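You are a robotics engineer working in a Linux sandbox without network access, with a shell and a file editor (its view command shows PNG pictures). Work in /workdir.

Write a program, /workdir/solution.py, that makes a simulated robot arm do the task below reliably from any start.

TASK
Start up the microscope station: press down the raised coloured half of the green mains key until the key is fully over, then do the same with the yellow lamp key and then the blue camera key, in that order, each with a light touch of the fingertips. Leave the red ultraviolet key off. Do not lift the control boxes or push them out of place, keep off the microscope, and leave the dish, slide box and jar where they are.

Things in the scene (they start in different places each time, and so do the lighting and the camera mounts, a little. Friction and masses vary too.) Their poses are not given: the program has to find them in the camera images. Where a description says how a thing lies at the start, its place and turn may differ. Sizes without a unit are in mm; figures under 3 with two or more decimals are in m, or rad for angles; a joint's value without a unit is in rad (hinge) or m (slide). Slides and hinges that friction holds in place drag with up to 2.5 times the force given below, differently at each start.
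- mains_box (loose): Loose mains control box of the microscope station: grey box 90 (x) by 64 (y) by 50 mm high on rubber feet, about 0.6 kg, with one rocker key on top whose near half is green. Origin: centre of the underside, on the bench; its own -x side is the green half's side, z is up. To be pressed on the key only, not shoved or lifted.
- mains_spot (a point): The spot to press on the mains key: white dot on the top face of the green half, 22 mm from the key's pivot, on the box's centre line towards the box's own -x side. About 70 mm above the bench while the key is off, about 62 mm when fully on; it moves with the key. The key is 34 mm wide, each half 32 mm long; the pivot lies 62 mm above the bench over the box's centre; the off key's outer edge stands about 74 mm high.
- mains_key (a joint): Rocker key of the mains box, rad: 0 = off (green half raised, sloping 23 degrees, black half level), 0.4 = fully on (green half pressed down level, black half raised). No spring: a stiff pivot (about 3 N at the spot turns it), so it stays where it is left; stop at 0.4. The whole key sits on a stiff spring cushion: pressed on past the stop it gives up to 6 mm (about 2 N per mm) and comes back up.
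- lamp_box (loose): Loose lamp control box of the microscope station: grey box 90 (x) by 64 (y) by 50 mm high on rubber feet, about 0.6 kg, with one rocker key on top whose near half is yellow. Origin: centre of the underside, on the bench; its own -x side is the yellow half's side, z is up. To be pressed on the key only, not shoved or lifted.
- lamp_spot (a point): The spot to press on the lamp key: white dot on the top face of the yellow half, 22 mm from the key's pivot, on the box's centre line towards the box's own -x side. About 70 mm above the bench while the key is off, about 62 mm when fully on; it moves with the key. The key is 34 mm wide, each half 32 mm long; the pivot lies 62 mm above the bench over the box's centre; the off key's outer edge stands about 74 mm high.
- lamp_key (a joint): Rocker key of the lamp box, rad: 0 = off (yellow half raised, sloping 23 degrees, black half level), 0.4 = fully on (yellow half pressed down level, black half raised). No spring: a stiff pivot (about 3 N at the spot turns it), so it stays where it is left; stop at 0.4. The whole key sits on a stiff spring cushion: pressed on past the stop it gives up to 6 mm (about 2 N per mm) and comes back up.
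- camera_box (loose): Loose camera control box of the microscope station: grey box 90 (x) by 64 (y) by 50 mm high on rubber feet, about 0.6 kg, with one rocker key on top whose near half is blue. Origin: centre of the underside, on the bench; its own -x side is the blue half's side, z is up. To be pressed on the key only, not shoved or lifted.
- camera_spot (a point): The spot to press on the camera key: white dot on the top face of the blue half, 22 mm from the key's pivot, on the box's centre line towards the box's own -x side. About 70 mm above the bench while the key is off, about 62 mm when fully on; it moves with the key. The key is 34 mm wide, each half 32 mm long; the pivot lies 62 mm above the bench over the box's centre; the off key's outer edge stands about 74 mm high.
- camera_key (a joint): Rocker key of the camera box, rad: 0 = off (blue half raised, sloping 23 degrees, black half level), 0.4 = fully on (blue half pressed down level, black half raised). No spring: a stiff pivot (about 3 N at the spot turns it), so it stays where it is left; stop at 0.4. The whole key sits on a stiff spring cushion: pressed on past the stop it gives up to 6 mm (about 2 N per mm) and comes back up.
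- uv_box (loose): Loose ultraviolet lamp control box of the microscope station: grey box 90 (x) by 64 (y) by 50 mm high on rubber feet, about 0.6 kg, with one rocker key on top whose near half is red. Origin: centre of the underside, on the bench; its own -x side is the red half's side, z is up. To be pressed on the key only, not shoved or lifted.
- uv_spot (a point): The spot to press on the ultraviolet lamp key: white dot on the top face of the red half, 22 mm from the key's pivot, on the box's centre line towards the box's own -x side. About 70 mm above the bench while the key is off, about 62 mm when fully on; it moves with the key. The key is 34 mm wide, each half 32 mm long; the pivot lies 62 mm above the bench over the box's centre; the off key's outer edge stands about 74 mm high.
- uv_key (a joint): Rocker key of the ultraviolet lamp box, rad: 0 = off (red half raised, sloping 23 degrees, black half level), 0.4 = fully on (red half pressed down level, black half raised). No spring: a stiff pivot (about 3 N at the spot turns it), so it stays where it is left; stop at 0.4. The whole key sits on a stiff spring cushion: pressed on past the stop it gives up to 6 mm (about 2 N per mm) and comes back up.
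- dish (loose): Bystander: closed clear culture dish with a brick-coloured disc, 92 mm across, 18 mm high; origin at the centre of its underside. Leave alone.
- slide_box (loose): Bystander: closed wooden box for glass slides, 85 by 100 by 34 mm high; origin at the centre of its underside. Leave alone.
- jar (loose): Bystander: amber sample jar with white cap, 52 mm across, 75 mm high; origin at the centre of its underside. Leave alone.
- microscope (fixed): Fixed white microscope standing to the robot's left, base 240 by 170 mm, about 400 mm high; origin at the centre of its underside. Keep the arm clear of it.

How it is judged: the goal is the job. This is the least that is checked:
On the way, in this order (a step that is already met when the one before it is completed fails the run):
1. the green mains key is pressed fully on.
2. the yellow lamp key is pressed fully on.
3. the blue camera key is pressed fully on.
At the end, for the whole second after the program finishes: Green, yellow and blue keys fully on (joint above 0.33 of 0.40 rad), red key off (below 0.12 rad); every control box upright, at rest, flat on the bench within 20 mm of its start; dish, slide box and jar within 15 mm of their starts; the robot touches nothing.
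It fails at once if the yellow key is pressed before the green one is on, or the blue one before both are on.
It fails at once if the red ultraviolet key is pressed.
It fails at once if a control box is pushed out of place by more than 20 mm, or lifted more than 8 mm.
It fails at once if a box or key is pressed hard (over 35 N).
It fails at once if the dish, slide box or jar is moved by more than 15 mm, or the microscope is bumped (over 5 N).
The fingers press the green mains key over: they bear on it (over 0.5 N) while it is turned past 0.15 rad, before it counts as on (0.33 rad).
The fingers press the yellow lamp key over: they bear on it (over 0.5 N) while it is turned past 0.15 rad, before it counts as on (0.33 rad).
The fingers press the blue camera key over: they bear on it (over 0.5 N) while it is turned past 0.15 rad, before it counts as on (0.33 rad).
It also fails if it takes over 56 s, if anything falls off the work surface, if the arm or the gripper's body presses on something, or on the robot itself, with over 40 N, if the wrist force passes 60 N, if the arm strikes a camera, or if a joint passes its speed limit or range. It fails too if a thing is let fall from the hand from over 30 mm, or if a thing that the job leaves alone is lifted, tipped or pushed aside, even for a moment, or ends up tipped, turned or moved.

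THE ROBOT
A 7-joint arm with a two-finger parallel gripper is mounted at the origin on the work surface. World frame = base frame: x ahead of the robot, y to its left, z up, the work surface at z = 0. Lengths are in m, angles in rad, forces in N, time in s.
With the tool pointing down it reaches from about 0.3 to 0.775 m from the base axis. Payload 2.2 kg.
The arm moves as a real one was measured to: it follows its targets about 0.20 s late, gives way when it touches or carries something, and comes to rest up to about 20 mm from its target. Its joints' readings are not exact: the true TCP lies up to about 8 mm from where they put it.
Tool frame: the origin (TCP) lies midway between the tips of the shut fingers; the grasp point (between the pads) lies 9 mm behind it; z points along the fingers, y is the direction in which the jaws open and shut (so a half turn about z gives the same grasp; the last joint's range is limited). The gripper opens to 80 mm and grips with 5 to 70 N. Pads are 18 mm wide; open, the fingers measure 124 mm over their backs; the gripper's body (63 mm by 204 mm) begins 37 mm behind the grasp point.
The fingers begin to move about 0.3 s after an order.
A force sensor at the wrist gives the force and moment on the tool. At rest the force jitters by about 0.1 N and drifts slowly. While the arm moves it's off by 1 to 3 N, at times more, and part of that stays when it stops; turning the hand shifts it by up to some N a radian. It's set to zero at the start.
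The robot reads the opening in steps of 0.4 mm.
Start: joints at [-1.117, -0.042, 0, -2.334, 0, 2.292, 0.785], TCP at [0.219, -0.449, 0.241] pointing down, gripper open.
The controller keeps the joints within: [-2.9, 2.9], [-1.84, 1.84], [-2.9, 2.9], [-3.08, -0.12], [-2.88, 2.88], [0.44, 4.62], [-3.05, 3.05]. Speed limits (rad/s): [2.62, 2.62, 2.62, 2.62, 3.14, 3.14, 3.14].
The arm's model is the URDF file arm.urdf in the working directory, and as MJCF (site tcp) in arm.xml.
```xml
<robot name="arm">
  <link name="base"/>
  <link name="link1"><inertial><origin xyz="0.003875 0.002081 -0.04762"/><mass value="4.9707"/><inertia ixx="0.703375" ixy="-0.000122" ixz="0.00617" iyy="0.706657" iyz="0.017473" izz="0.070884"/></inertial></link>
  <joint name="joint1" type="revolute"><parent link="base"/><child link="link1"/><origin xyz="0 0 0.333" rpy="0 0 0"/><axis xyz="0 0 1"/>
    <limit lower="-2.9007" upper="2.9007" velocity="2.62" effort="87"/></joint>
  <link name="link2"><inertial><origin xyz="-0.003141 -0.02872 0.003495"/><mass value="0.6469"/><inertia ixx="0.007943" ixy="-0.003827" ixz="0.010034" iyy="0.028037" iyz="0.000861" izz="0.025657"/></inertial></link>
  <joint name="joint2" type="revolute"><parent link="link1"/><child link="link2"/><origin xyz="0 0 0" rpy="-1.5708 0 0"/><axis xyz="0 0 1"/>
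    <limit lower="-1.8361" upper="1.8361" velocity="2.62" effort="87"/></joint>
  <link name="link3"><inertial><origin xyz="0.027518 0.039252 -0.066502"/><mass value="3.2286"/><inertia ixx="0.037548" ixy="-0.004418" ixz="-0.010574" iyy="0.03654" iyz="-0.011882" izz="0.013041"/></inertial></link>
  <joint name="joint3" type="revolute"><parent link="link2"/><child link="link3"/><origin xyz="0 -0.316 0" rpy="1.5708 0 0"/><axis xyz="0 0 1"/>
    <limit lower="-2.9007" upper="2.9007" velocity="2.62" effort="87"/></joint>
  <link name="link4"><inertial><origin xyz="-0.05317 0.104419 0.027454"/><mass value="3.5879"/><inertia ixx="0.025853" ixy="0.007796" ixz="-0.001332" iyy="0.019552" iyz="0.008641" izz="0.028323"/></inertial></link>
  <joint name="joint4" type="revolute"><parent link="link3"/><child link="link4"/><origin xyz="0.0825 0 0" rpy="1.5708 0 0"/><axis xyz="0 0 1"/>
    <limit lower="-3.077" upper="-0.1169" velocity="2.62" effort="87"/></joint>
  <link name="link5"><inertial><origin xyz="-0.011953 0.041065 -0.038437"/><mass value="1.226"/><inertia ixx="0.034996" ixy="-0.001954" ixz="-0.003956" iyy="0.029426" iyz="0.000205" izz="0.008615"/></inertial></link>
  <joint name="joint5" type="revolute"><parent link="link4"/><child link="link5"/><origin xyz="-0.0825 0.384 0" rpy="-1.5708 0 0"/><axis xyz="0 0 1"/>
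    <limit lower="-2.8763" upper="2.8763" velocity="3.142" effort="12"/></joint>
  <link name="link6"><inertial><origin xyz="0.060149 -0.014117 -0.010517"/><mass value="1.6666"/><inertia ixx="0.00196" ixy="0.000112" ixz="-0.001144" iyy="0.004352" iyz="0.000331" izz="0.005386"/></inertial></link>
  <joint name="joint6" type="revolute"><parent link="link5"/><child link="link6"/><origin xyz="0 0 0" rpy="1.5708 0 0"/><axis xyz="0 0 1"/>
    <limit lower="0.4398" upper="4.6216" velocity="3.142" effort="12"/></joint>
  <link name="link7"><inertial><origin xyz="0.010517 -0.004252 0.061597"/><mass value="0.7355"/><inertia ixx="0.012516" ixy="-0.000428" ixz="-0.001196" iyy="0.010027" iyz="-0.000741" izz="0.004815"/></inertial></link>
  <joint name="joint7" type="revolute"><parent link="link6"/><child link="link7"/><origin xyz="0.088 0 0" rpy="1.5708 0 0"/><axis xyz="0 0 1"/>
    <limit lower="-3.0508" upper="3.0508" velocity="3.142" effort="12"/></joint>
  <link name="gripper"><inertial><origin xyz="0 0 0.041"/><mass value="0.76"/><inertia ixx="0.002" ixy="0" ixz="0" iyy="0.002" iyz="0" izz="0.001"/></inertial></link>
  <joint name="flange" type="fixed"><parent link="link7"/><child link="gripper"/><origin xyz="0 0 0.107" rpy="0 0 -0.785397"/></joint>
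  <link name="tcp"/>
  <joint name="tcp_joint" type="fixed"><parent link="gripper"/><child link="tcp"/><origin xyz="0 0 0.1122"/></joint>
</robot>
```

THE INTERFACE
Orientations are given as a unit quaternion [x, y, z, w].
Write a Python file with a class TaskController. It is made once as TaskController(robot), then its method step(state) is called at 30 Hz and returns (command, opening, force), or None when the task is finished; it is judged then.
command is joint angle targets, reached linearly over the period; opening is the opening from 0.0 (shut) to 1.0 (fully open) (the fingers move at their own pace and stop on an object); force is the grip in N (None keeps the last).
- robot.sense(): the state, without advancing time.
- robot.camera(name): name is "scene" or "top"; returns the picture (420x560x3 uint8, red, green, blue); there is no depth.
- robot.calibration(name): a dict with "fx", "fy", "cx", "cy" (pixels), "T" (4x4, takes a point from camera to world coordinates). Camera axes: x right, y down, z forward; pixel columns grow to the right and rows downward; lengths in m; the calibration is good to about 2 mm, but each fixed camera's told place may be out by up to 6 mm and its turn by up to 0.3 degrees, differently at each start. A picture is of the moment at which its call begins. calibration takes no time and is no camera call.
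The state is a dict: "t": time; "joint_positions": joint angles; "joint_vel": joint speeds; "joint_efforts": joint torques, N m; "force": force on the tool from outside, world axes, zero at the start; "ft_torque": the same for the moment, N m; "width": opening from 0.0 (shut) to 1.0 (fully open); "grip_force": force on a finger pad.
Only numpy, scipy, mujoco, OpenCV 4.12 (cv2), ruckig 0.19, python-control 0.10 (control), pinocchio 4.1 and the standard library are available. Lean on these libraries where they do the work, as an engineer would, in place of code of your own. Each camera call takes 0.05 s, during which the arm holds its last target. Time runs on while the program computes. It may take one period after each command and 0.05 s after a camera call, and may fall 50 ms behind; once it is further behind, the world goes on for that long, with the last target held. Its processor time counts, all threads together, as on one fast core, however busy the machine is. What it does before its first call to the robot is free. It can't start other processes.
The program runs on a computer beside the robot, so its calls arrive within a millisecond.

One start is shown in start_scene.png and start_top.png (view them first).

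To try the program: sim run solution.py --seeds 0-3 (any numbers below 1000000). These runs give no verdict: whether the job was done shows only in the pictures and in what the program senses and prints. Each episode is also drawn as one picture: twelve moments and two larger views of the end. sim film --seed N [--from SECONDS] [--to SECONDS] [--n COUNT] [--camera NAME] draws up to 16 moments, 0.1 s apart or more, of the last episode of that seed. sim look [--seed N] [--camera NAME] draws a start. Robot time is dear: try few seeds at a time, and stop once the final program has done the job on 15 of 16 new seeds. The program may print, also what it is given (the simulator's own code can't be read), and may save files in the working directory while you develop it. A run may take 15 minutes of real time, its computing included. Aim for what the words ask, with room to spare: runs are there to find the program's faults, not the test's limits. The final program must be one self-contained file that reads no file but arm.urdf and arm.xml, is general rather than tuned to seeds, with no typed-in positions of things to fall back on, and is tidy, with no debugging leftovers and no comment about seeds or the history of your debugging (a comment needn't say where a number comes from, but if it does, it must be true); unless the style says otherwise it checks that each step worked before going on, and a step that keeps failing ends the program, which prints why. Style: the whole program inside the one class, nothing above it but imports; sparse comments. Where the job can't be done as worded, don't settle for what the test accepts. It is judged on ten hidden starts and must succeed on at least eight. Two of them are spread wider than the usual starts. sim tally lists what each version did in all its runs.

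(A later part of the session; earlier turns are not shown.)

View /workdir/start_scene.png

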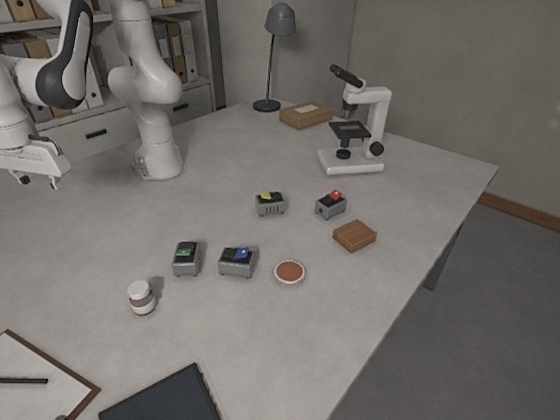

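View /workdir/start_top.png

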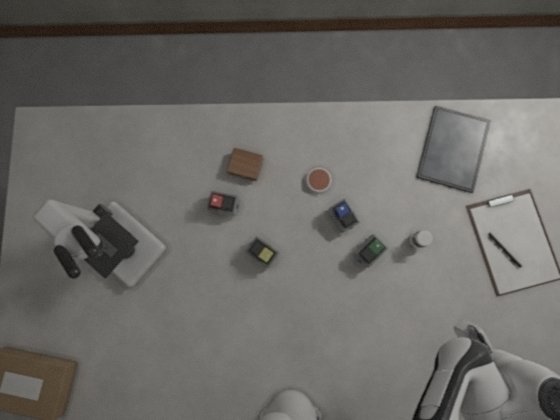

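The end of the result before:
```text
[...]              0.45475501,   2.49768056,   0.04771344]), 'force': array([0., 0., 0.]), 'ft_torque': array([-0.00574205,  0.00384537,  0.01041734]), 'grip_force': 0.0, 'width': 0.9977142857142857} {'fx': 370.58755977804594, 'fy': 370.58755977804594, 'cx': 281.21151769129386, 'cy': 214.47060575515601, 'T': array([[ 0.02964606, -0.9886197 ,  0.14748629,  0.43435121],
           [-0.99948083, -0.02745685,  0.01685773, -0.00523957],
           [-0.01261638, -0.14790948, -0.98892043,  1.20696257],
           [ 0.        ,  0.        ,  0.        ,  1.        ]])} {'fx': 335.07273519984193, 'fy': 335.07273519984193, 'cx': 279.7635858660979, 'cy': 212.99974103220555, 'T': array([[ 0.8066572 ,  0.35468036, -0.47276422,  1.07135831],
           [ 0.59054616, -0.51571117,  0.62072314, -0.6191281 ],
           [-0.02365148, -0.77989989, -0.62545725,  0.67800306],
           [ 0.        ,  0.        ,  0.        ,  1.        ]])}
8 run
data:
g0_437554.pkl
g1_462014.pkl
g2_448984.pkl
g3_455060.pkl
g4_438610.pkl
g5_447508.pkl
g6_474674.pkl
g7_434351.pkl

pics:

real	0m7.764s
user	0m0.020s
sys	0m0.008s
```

```bash
cd /workdir; cat > mont.py <<'E'
import pickle,glob,cv2,numpy as np
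D=[pickle.load(open(f,'rb')) for f in sorted(glob.glob('data/g*'))]
for c in('top','scene'):
    im=[d[c][0][:,:,::-1] for d in D]
    cv2.imwrite(c+'.png',np.vstack([np.hstack(im[i:i+3]+[im[0]*0]*(3-len(im[i:i+3]))) for i in (0,3,6)]))
print(np.std(D[0]['top'][0].astype(float)-D[0]['top'][1],axis=(0,1)))
E
python mont.py
```

View /workdir/top.png

View /workdir/scene.png

```text
[2.03736664 2.03930437 2.03899012]
```

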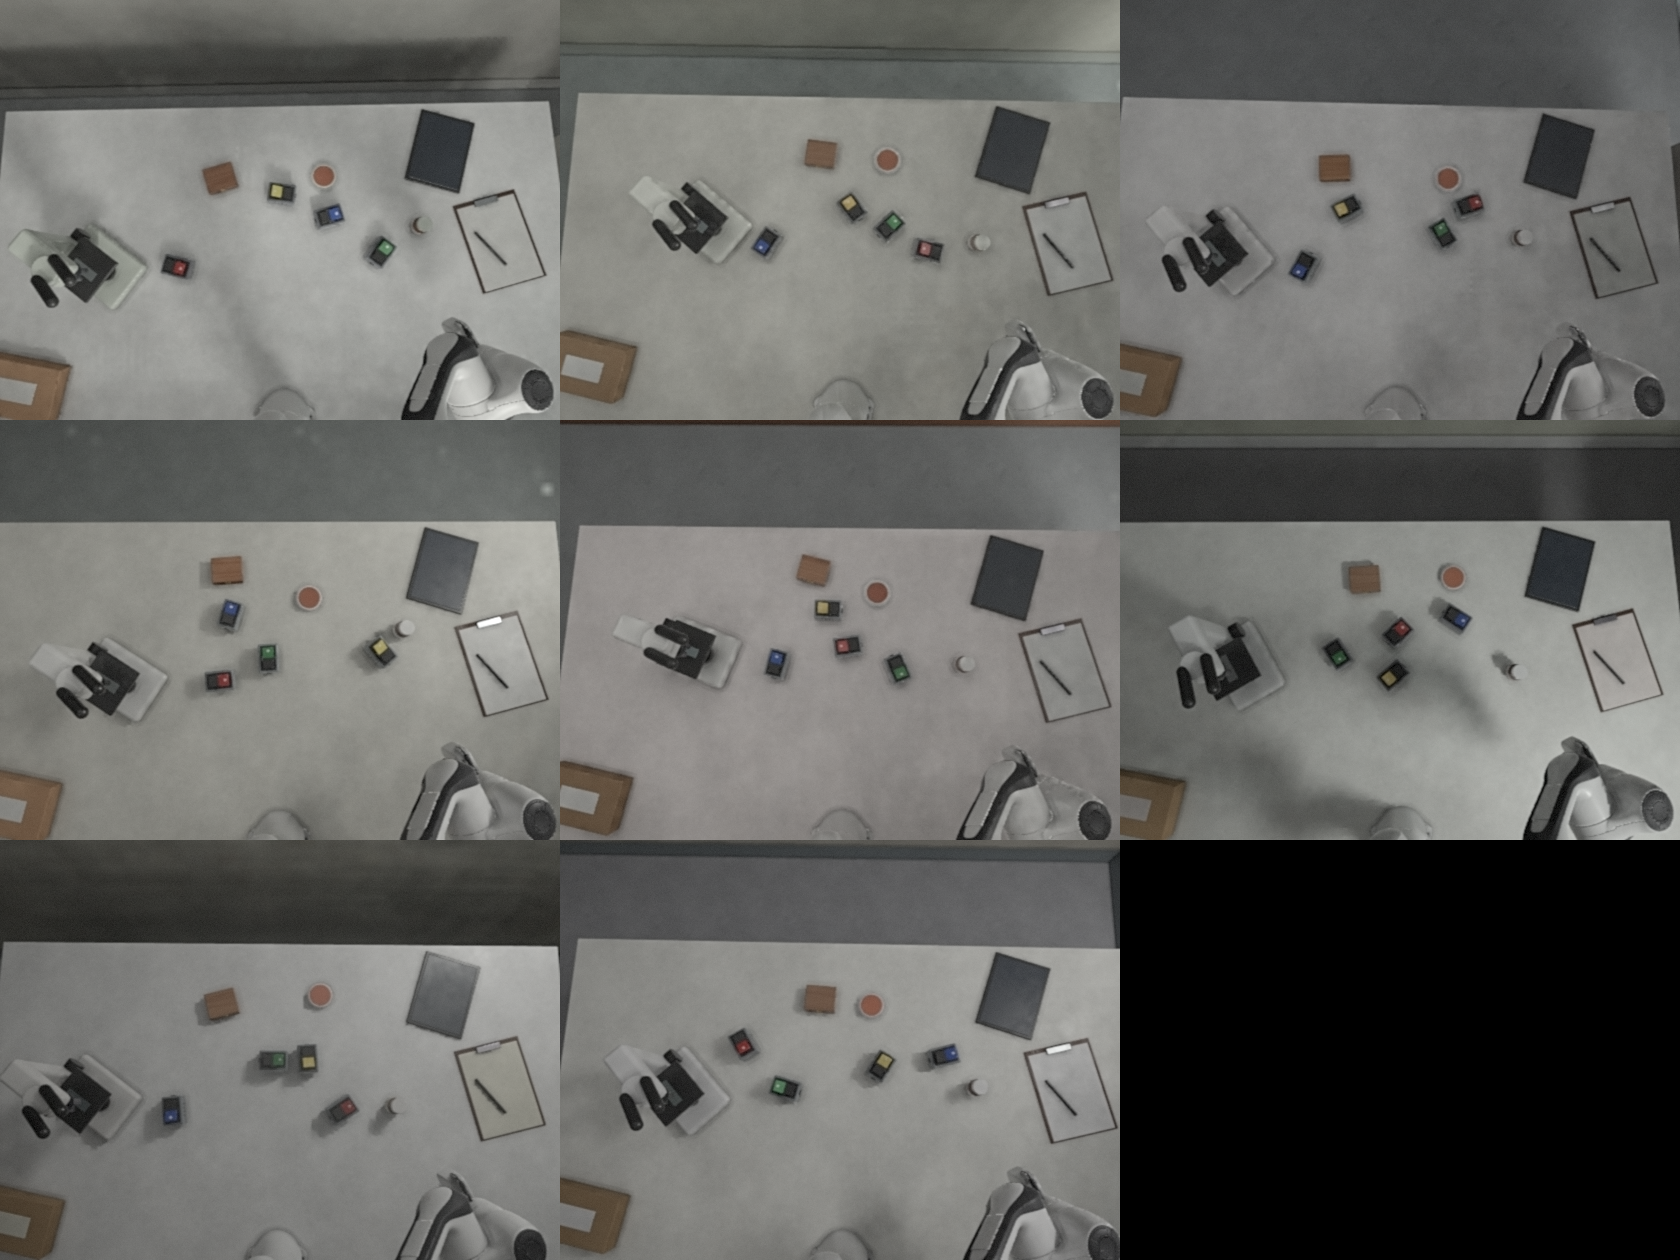

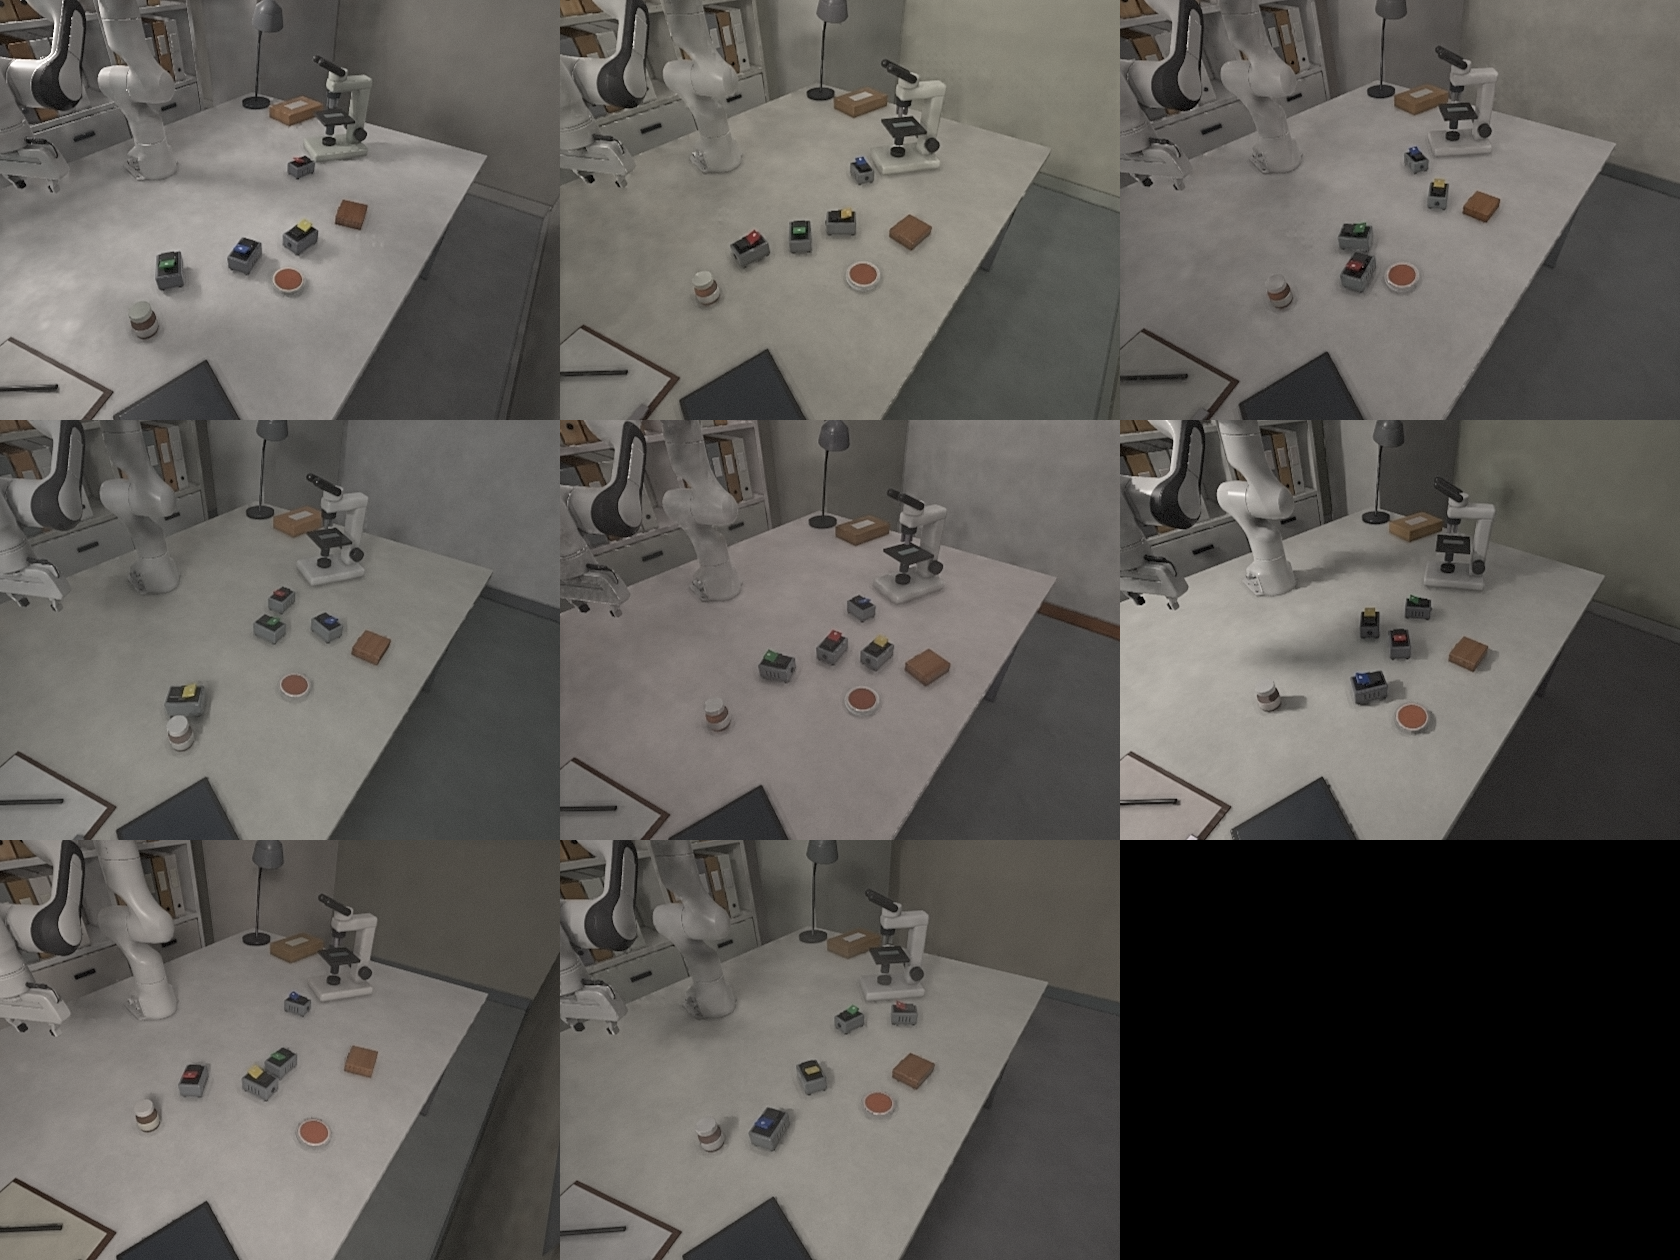

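```bash
cd /workdir; cat > zoom.py <<'E'
import pickle,glob,cv2,numpy as np
D=[pickle.load(open(f,'rb')) for f in sorted(glob.glob('data/g*'))]
def proj(c,P):
    T=c['T'];p=(P-T[:3,3])@T[:3,:3];return np.stack([c['fx']*p[...,0]/p[...,2]+c['cx'],c['fy']*p[...,1]/p[...,2]+c['cy']],-1)
def back(c,uv,z):
    T=c['T'];d=T[:3,:3]@[(uv[0]-c['cx'])/c['fx'],(uv[1]-c['cy'])/c['fy'],1];return T[:3,3]+d*(z-T[2,3])/d[2]
rows=[]
for d in D:
    top=np.mean(d['top'],0).astype(np.float32);sc=np.mean(d['scene'],0).astype(np.float32)
    hsv=cv2.cvtColor(top/255,cv2.COLOR_RGB2HSV); ch=top.max(2)-top.min(2)
    n,l,st,ce=cv2.connectedComponentsWithStats((ch>22).astype(np.uint8))
    row=[]
    for i in range(1,n):
        if 30<st[i,4]<220:
            P=back(d['top_cal'],ce[i],.068)
            if not(.2<P[0]<.8 and abs(P[1])<.5):continue
            m=l==i;print(P.round(3),st[i,4],np.median(hsv[m],0).round(2),np.median(ch[m]).round())
            for im,c in((top,d['top_cal']),(sc,d['scene_cal'])):
                u=proj(c,P);p=cv2.getRectSubPix(im,(44,44),(float(u[0]),float(u[1])+(6 if im is sc else 0)))
                row.append(cv2.resize(p,(220,220),interpolation=cv2.INTER_CUBIC))
    print()
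    rows.append(np.hstack((row+[row[0]*0]*8)[:8]))
cv2.imwrite('z.png',np.vstack(rows)[:,:,::-1]*1.3)
a=[]
for k in (1,4,7):
    d=D[k]
    t=np.mean(d['top'],0)[150:330,20:230];s=np.mean(d['scene'],0)[30:210,230:440]
    a.append(np.vstack([cv2.resize(x,None,fx=3,fy=3,interpolation=cv2.INTER_CUBIC) for x in (t,s)]))
cv2.imwrite('m.png',np.hstack(a)[:,:,::-1]*1.3)
E
python zoom.py 2>/dev/null
```

View /workdir/z.png

View /workdir/m.png

```text
[0.682 0.019 0.068] 148 [55.88  0.3   0.62] 43.0
[ 0.606 -0.163  0.068] 153 [223.72   0.39   0.47] 45.0
[ 0.495 -0.316  0.068] 104 [126.67   0.23   0.52] 29.0
[0.446 0.324 0.068] 149 [1.99 0.45 0.42] 48.0

[ 0.628 -0.006  0.068] 151 [43.97  0.32  0.57] 44.0
[ 0.57  -0.148  0.068] 98 [127.5    0.26   0.45] 30.0
[0.486 0.263 0.068] 127 [224.65   0.36   0.42] 37.0
[ 0.489 -0.246  0.068] 120 [3.29 0.27 0.5 ] 35.0

[ 0.656 -0.242  0.068] 117 [1.37 0.41 0.35] 35.0
[0.628 0.183 0.068] 137 [45.74  0.32  0.51] 39.0
[0.434 0.305 0.068] 132 [226.87   0.41   0.35] 35.0

[0.693 0.148 0.068] 136 [225.3    0.37   0.41] 38.0
[ 0.569 -0.313  0.068] 156 [51.86  0.31  0.6 ] 45.0
[0.555 0.032 0.068] 87 [127.5    0.28   0.39] 28.0
[0.472 0.167 0.068] 149 [1.76 0.42 0.4 ] 44.0

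[0.697 0.071 0.068] 136 [45.83  0.3   0.54] 39.0
[0.575 0.005 0.068] 129 [2.45 0.35 0.45] 40.0
[0.534 0.213 0.068] 129 [223.9    0.38   0.4 ] 38.0
[ 0.495 -0.174  0.068] 56 [126.16   0.27   0.37] 26.0

[ 0.643 -0.195  0.068] 125 [224.9    0.41   0.36] 37.0
[ 0.618 -0.005  0.068] 124 [1.38 0.43 0.35] 37.0
[0.531 0.19  0.068] 53 [130.43   0.34   0.29] 25.0
[0.465 0.035 0.068] 121 [47.14  0.34  0.4 ] 34.0

[ 0.59  -0.096  0.068] 127 [48.39  0.29  0.55] 38.0
[ 0.453 -0.217  0.068] 100 [2.33 0.32 0.36] 30.0
[0.421 0.324 0.068] 115 [226.5    0.37   0.35] 33.0

[0.621 0.323 0.068] 144 [1.13 0.45 0.39] 44.0
[ 0.618 -0.324  0.068] 134 [226.05   0.41   0.39] 39.0
[ 0.589 -0.119  0.068] 147 [48.87  0.32  0.53] 41.0
[0.5   0.202 0.068] 103 [130.11   0.26   0.46] 29.0
```

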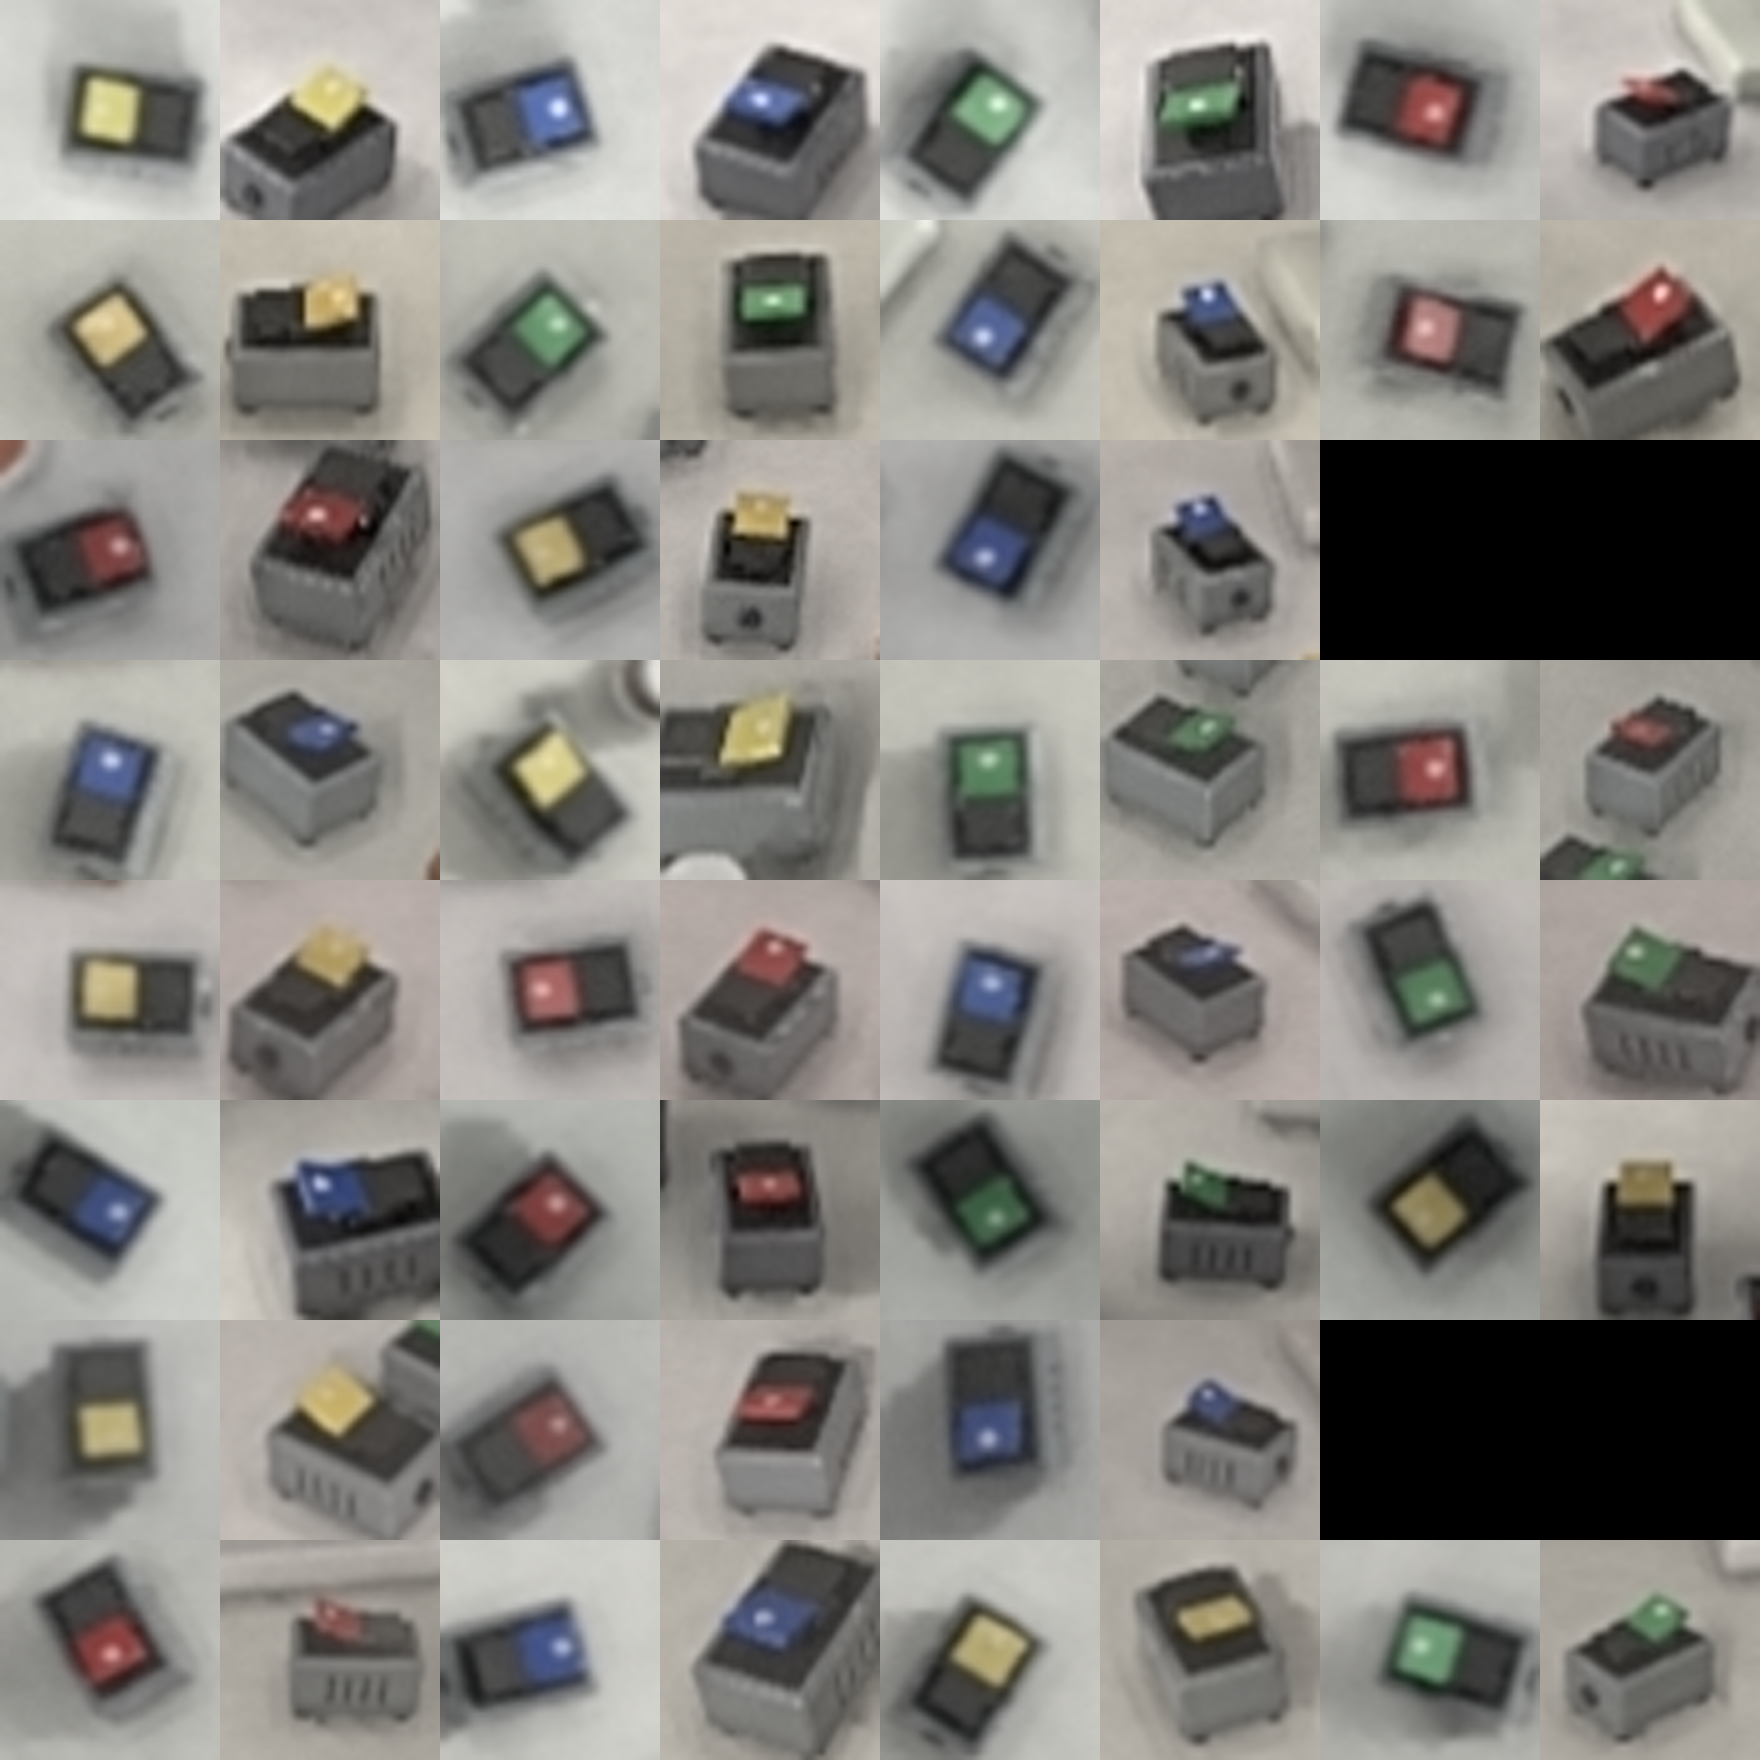

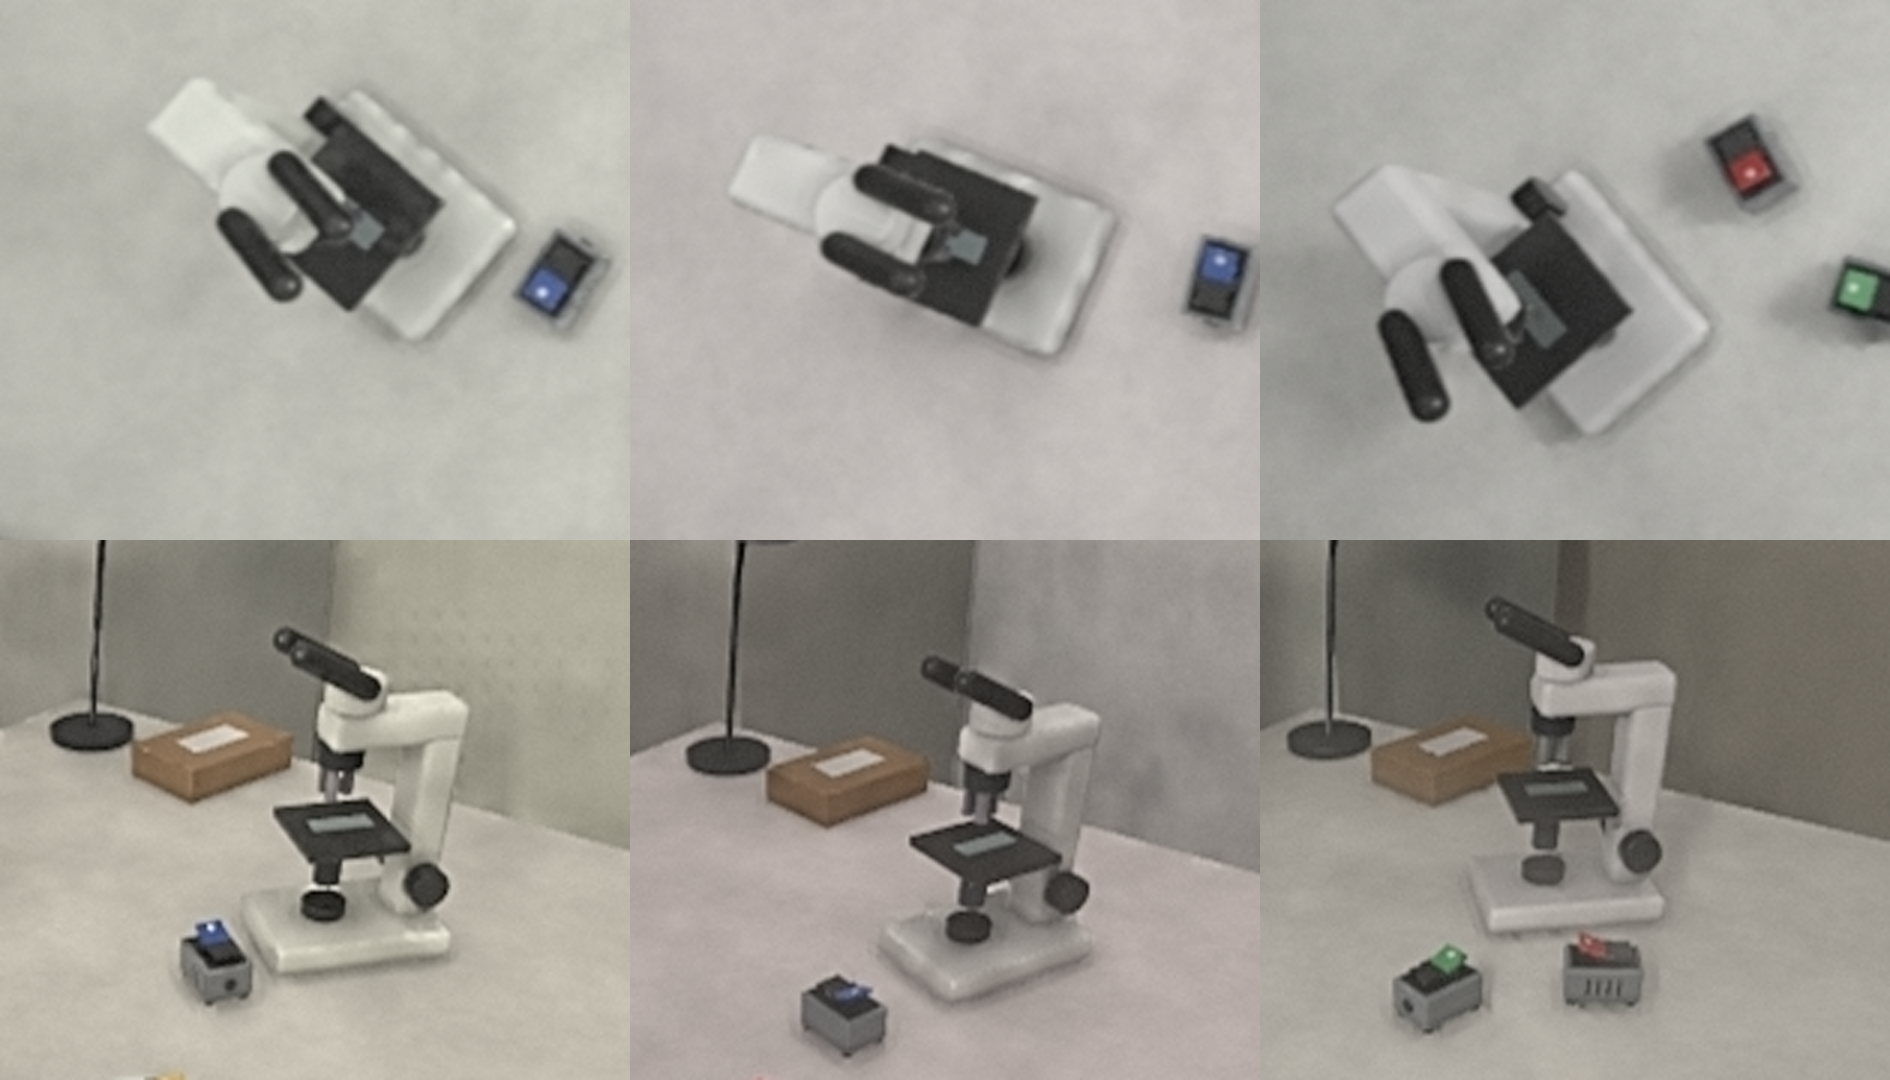

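```bash
cd /workdir; cat > tri.py <<'E'
import pickle,glob,cv2,numpy as np
D=[pickle.load(open(f,'rb')) for f in sorted(glob.glob('data/g*'))]
def ray(c,uv):
    T=c['T'];d=T[:3,:3]@[(uv[0]-c['cx'])/c['fx'],(uv[1]-c['cy'])/c['fy'],1];return T[:3,3],d/np.linalg.norm(d)
def tri(d,k,a,b):
    a=((a[0]-630*k+.5)/3-.5+20,(a[1]+.5)/3-.5+150);b=((b[0]-630*k+.5)/3-.5+230,(b[1]-540+.5)/3-.5+30)
    (o1,d1),(o2,d2)=ray(d['top_cal'],a),ray(d['scene_cal'],b)
    s=np.linalg.lstsq(np.c_[d1,-d2],o2-o1,rcond=None)[0];p,q=o1+s[0]*d1,o2+s[1]*d2
    print(((p+q)/2).round(3),np.linalg.norm(p-q).round(4))
for a,b in [((338,222),(300,652)),((286,287),(285,638)),((441,204),(310,857)),((350,309),(276,808)),((515,229),(277,958)),((412,340),(243,897)),((280,165),(372,688))]: tri(D[1],0,a,b)
for a,b in [((938,207),(965,683)),((908,282),(932,668)),((1036,198),(975,875)),((979,325),(911,838)),((1115,215),(950,982))]: tri(D[4],1,a,b)
E
python tri.py
```

```text
[0.524 0.355 0.378] 0.0057
[0.476 0.395 0.374] 0.0005
[0.563 0.349 0.156] 0.0011
[0.46  0.43  0.159] 0.0011
[0.551 0.309 0.031] 0.0041
[0.429 0.414 0.028] 0.0022
[0.575 0.426 0.332] 0.0014
[0.55  0.372 0.381] 0.0013
[0.493 0.392 0.381] 0.0031
[0.587 0.372 0.174] 0.0002
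[0.466 0.421 0.167] 0.0011
[0.589 0.333 0.048] 0.005
```

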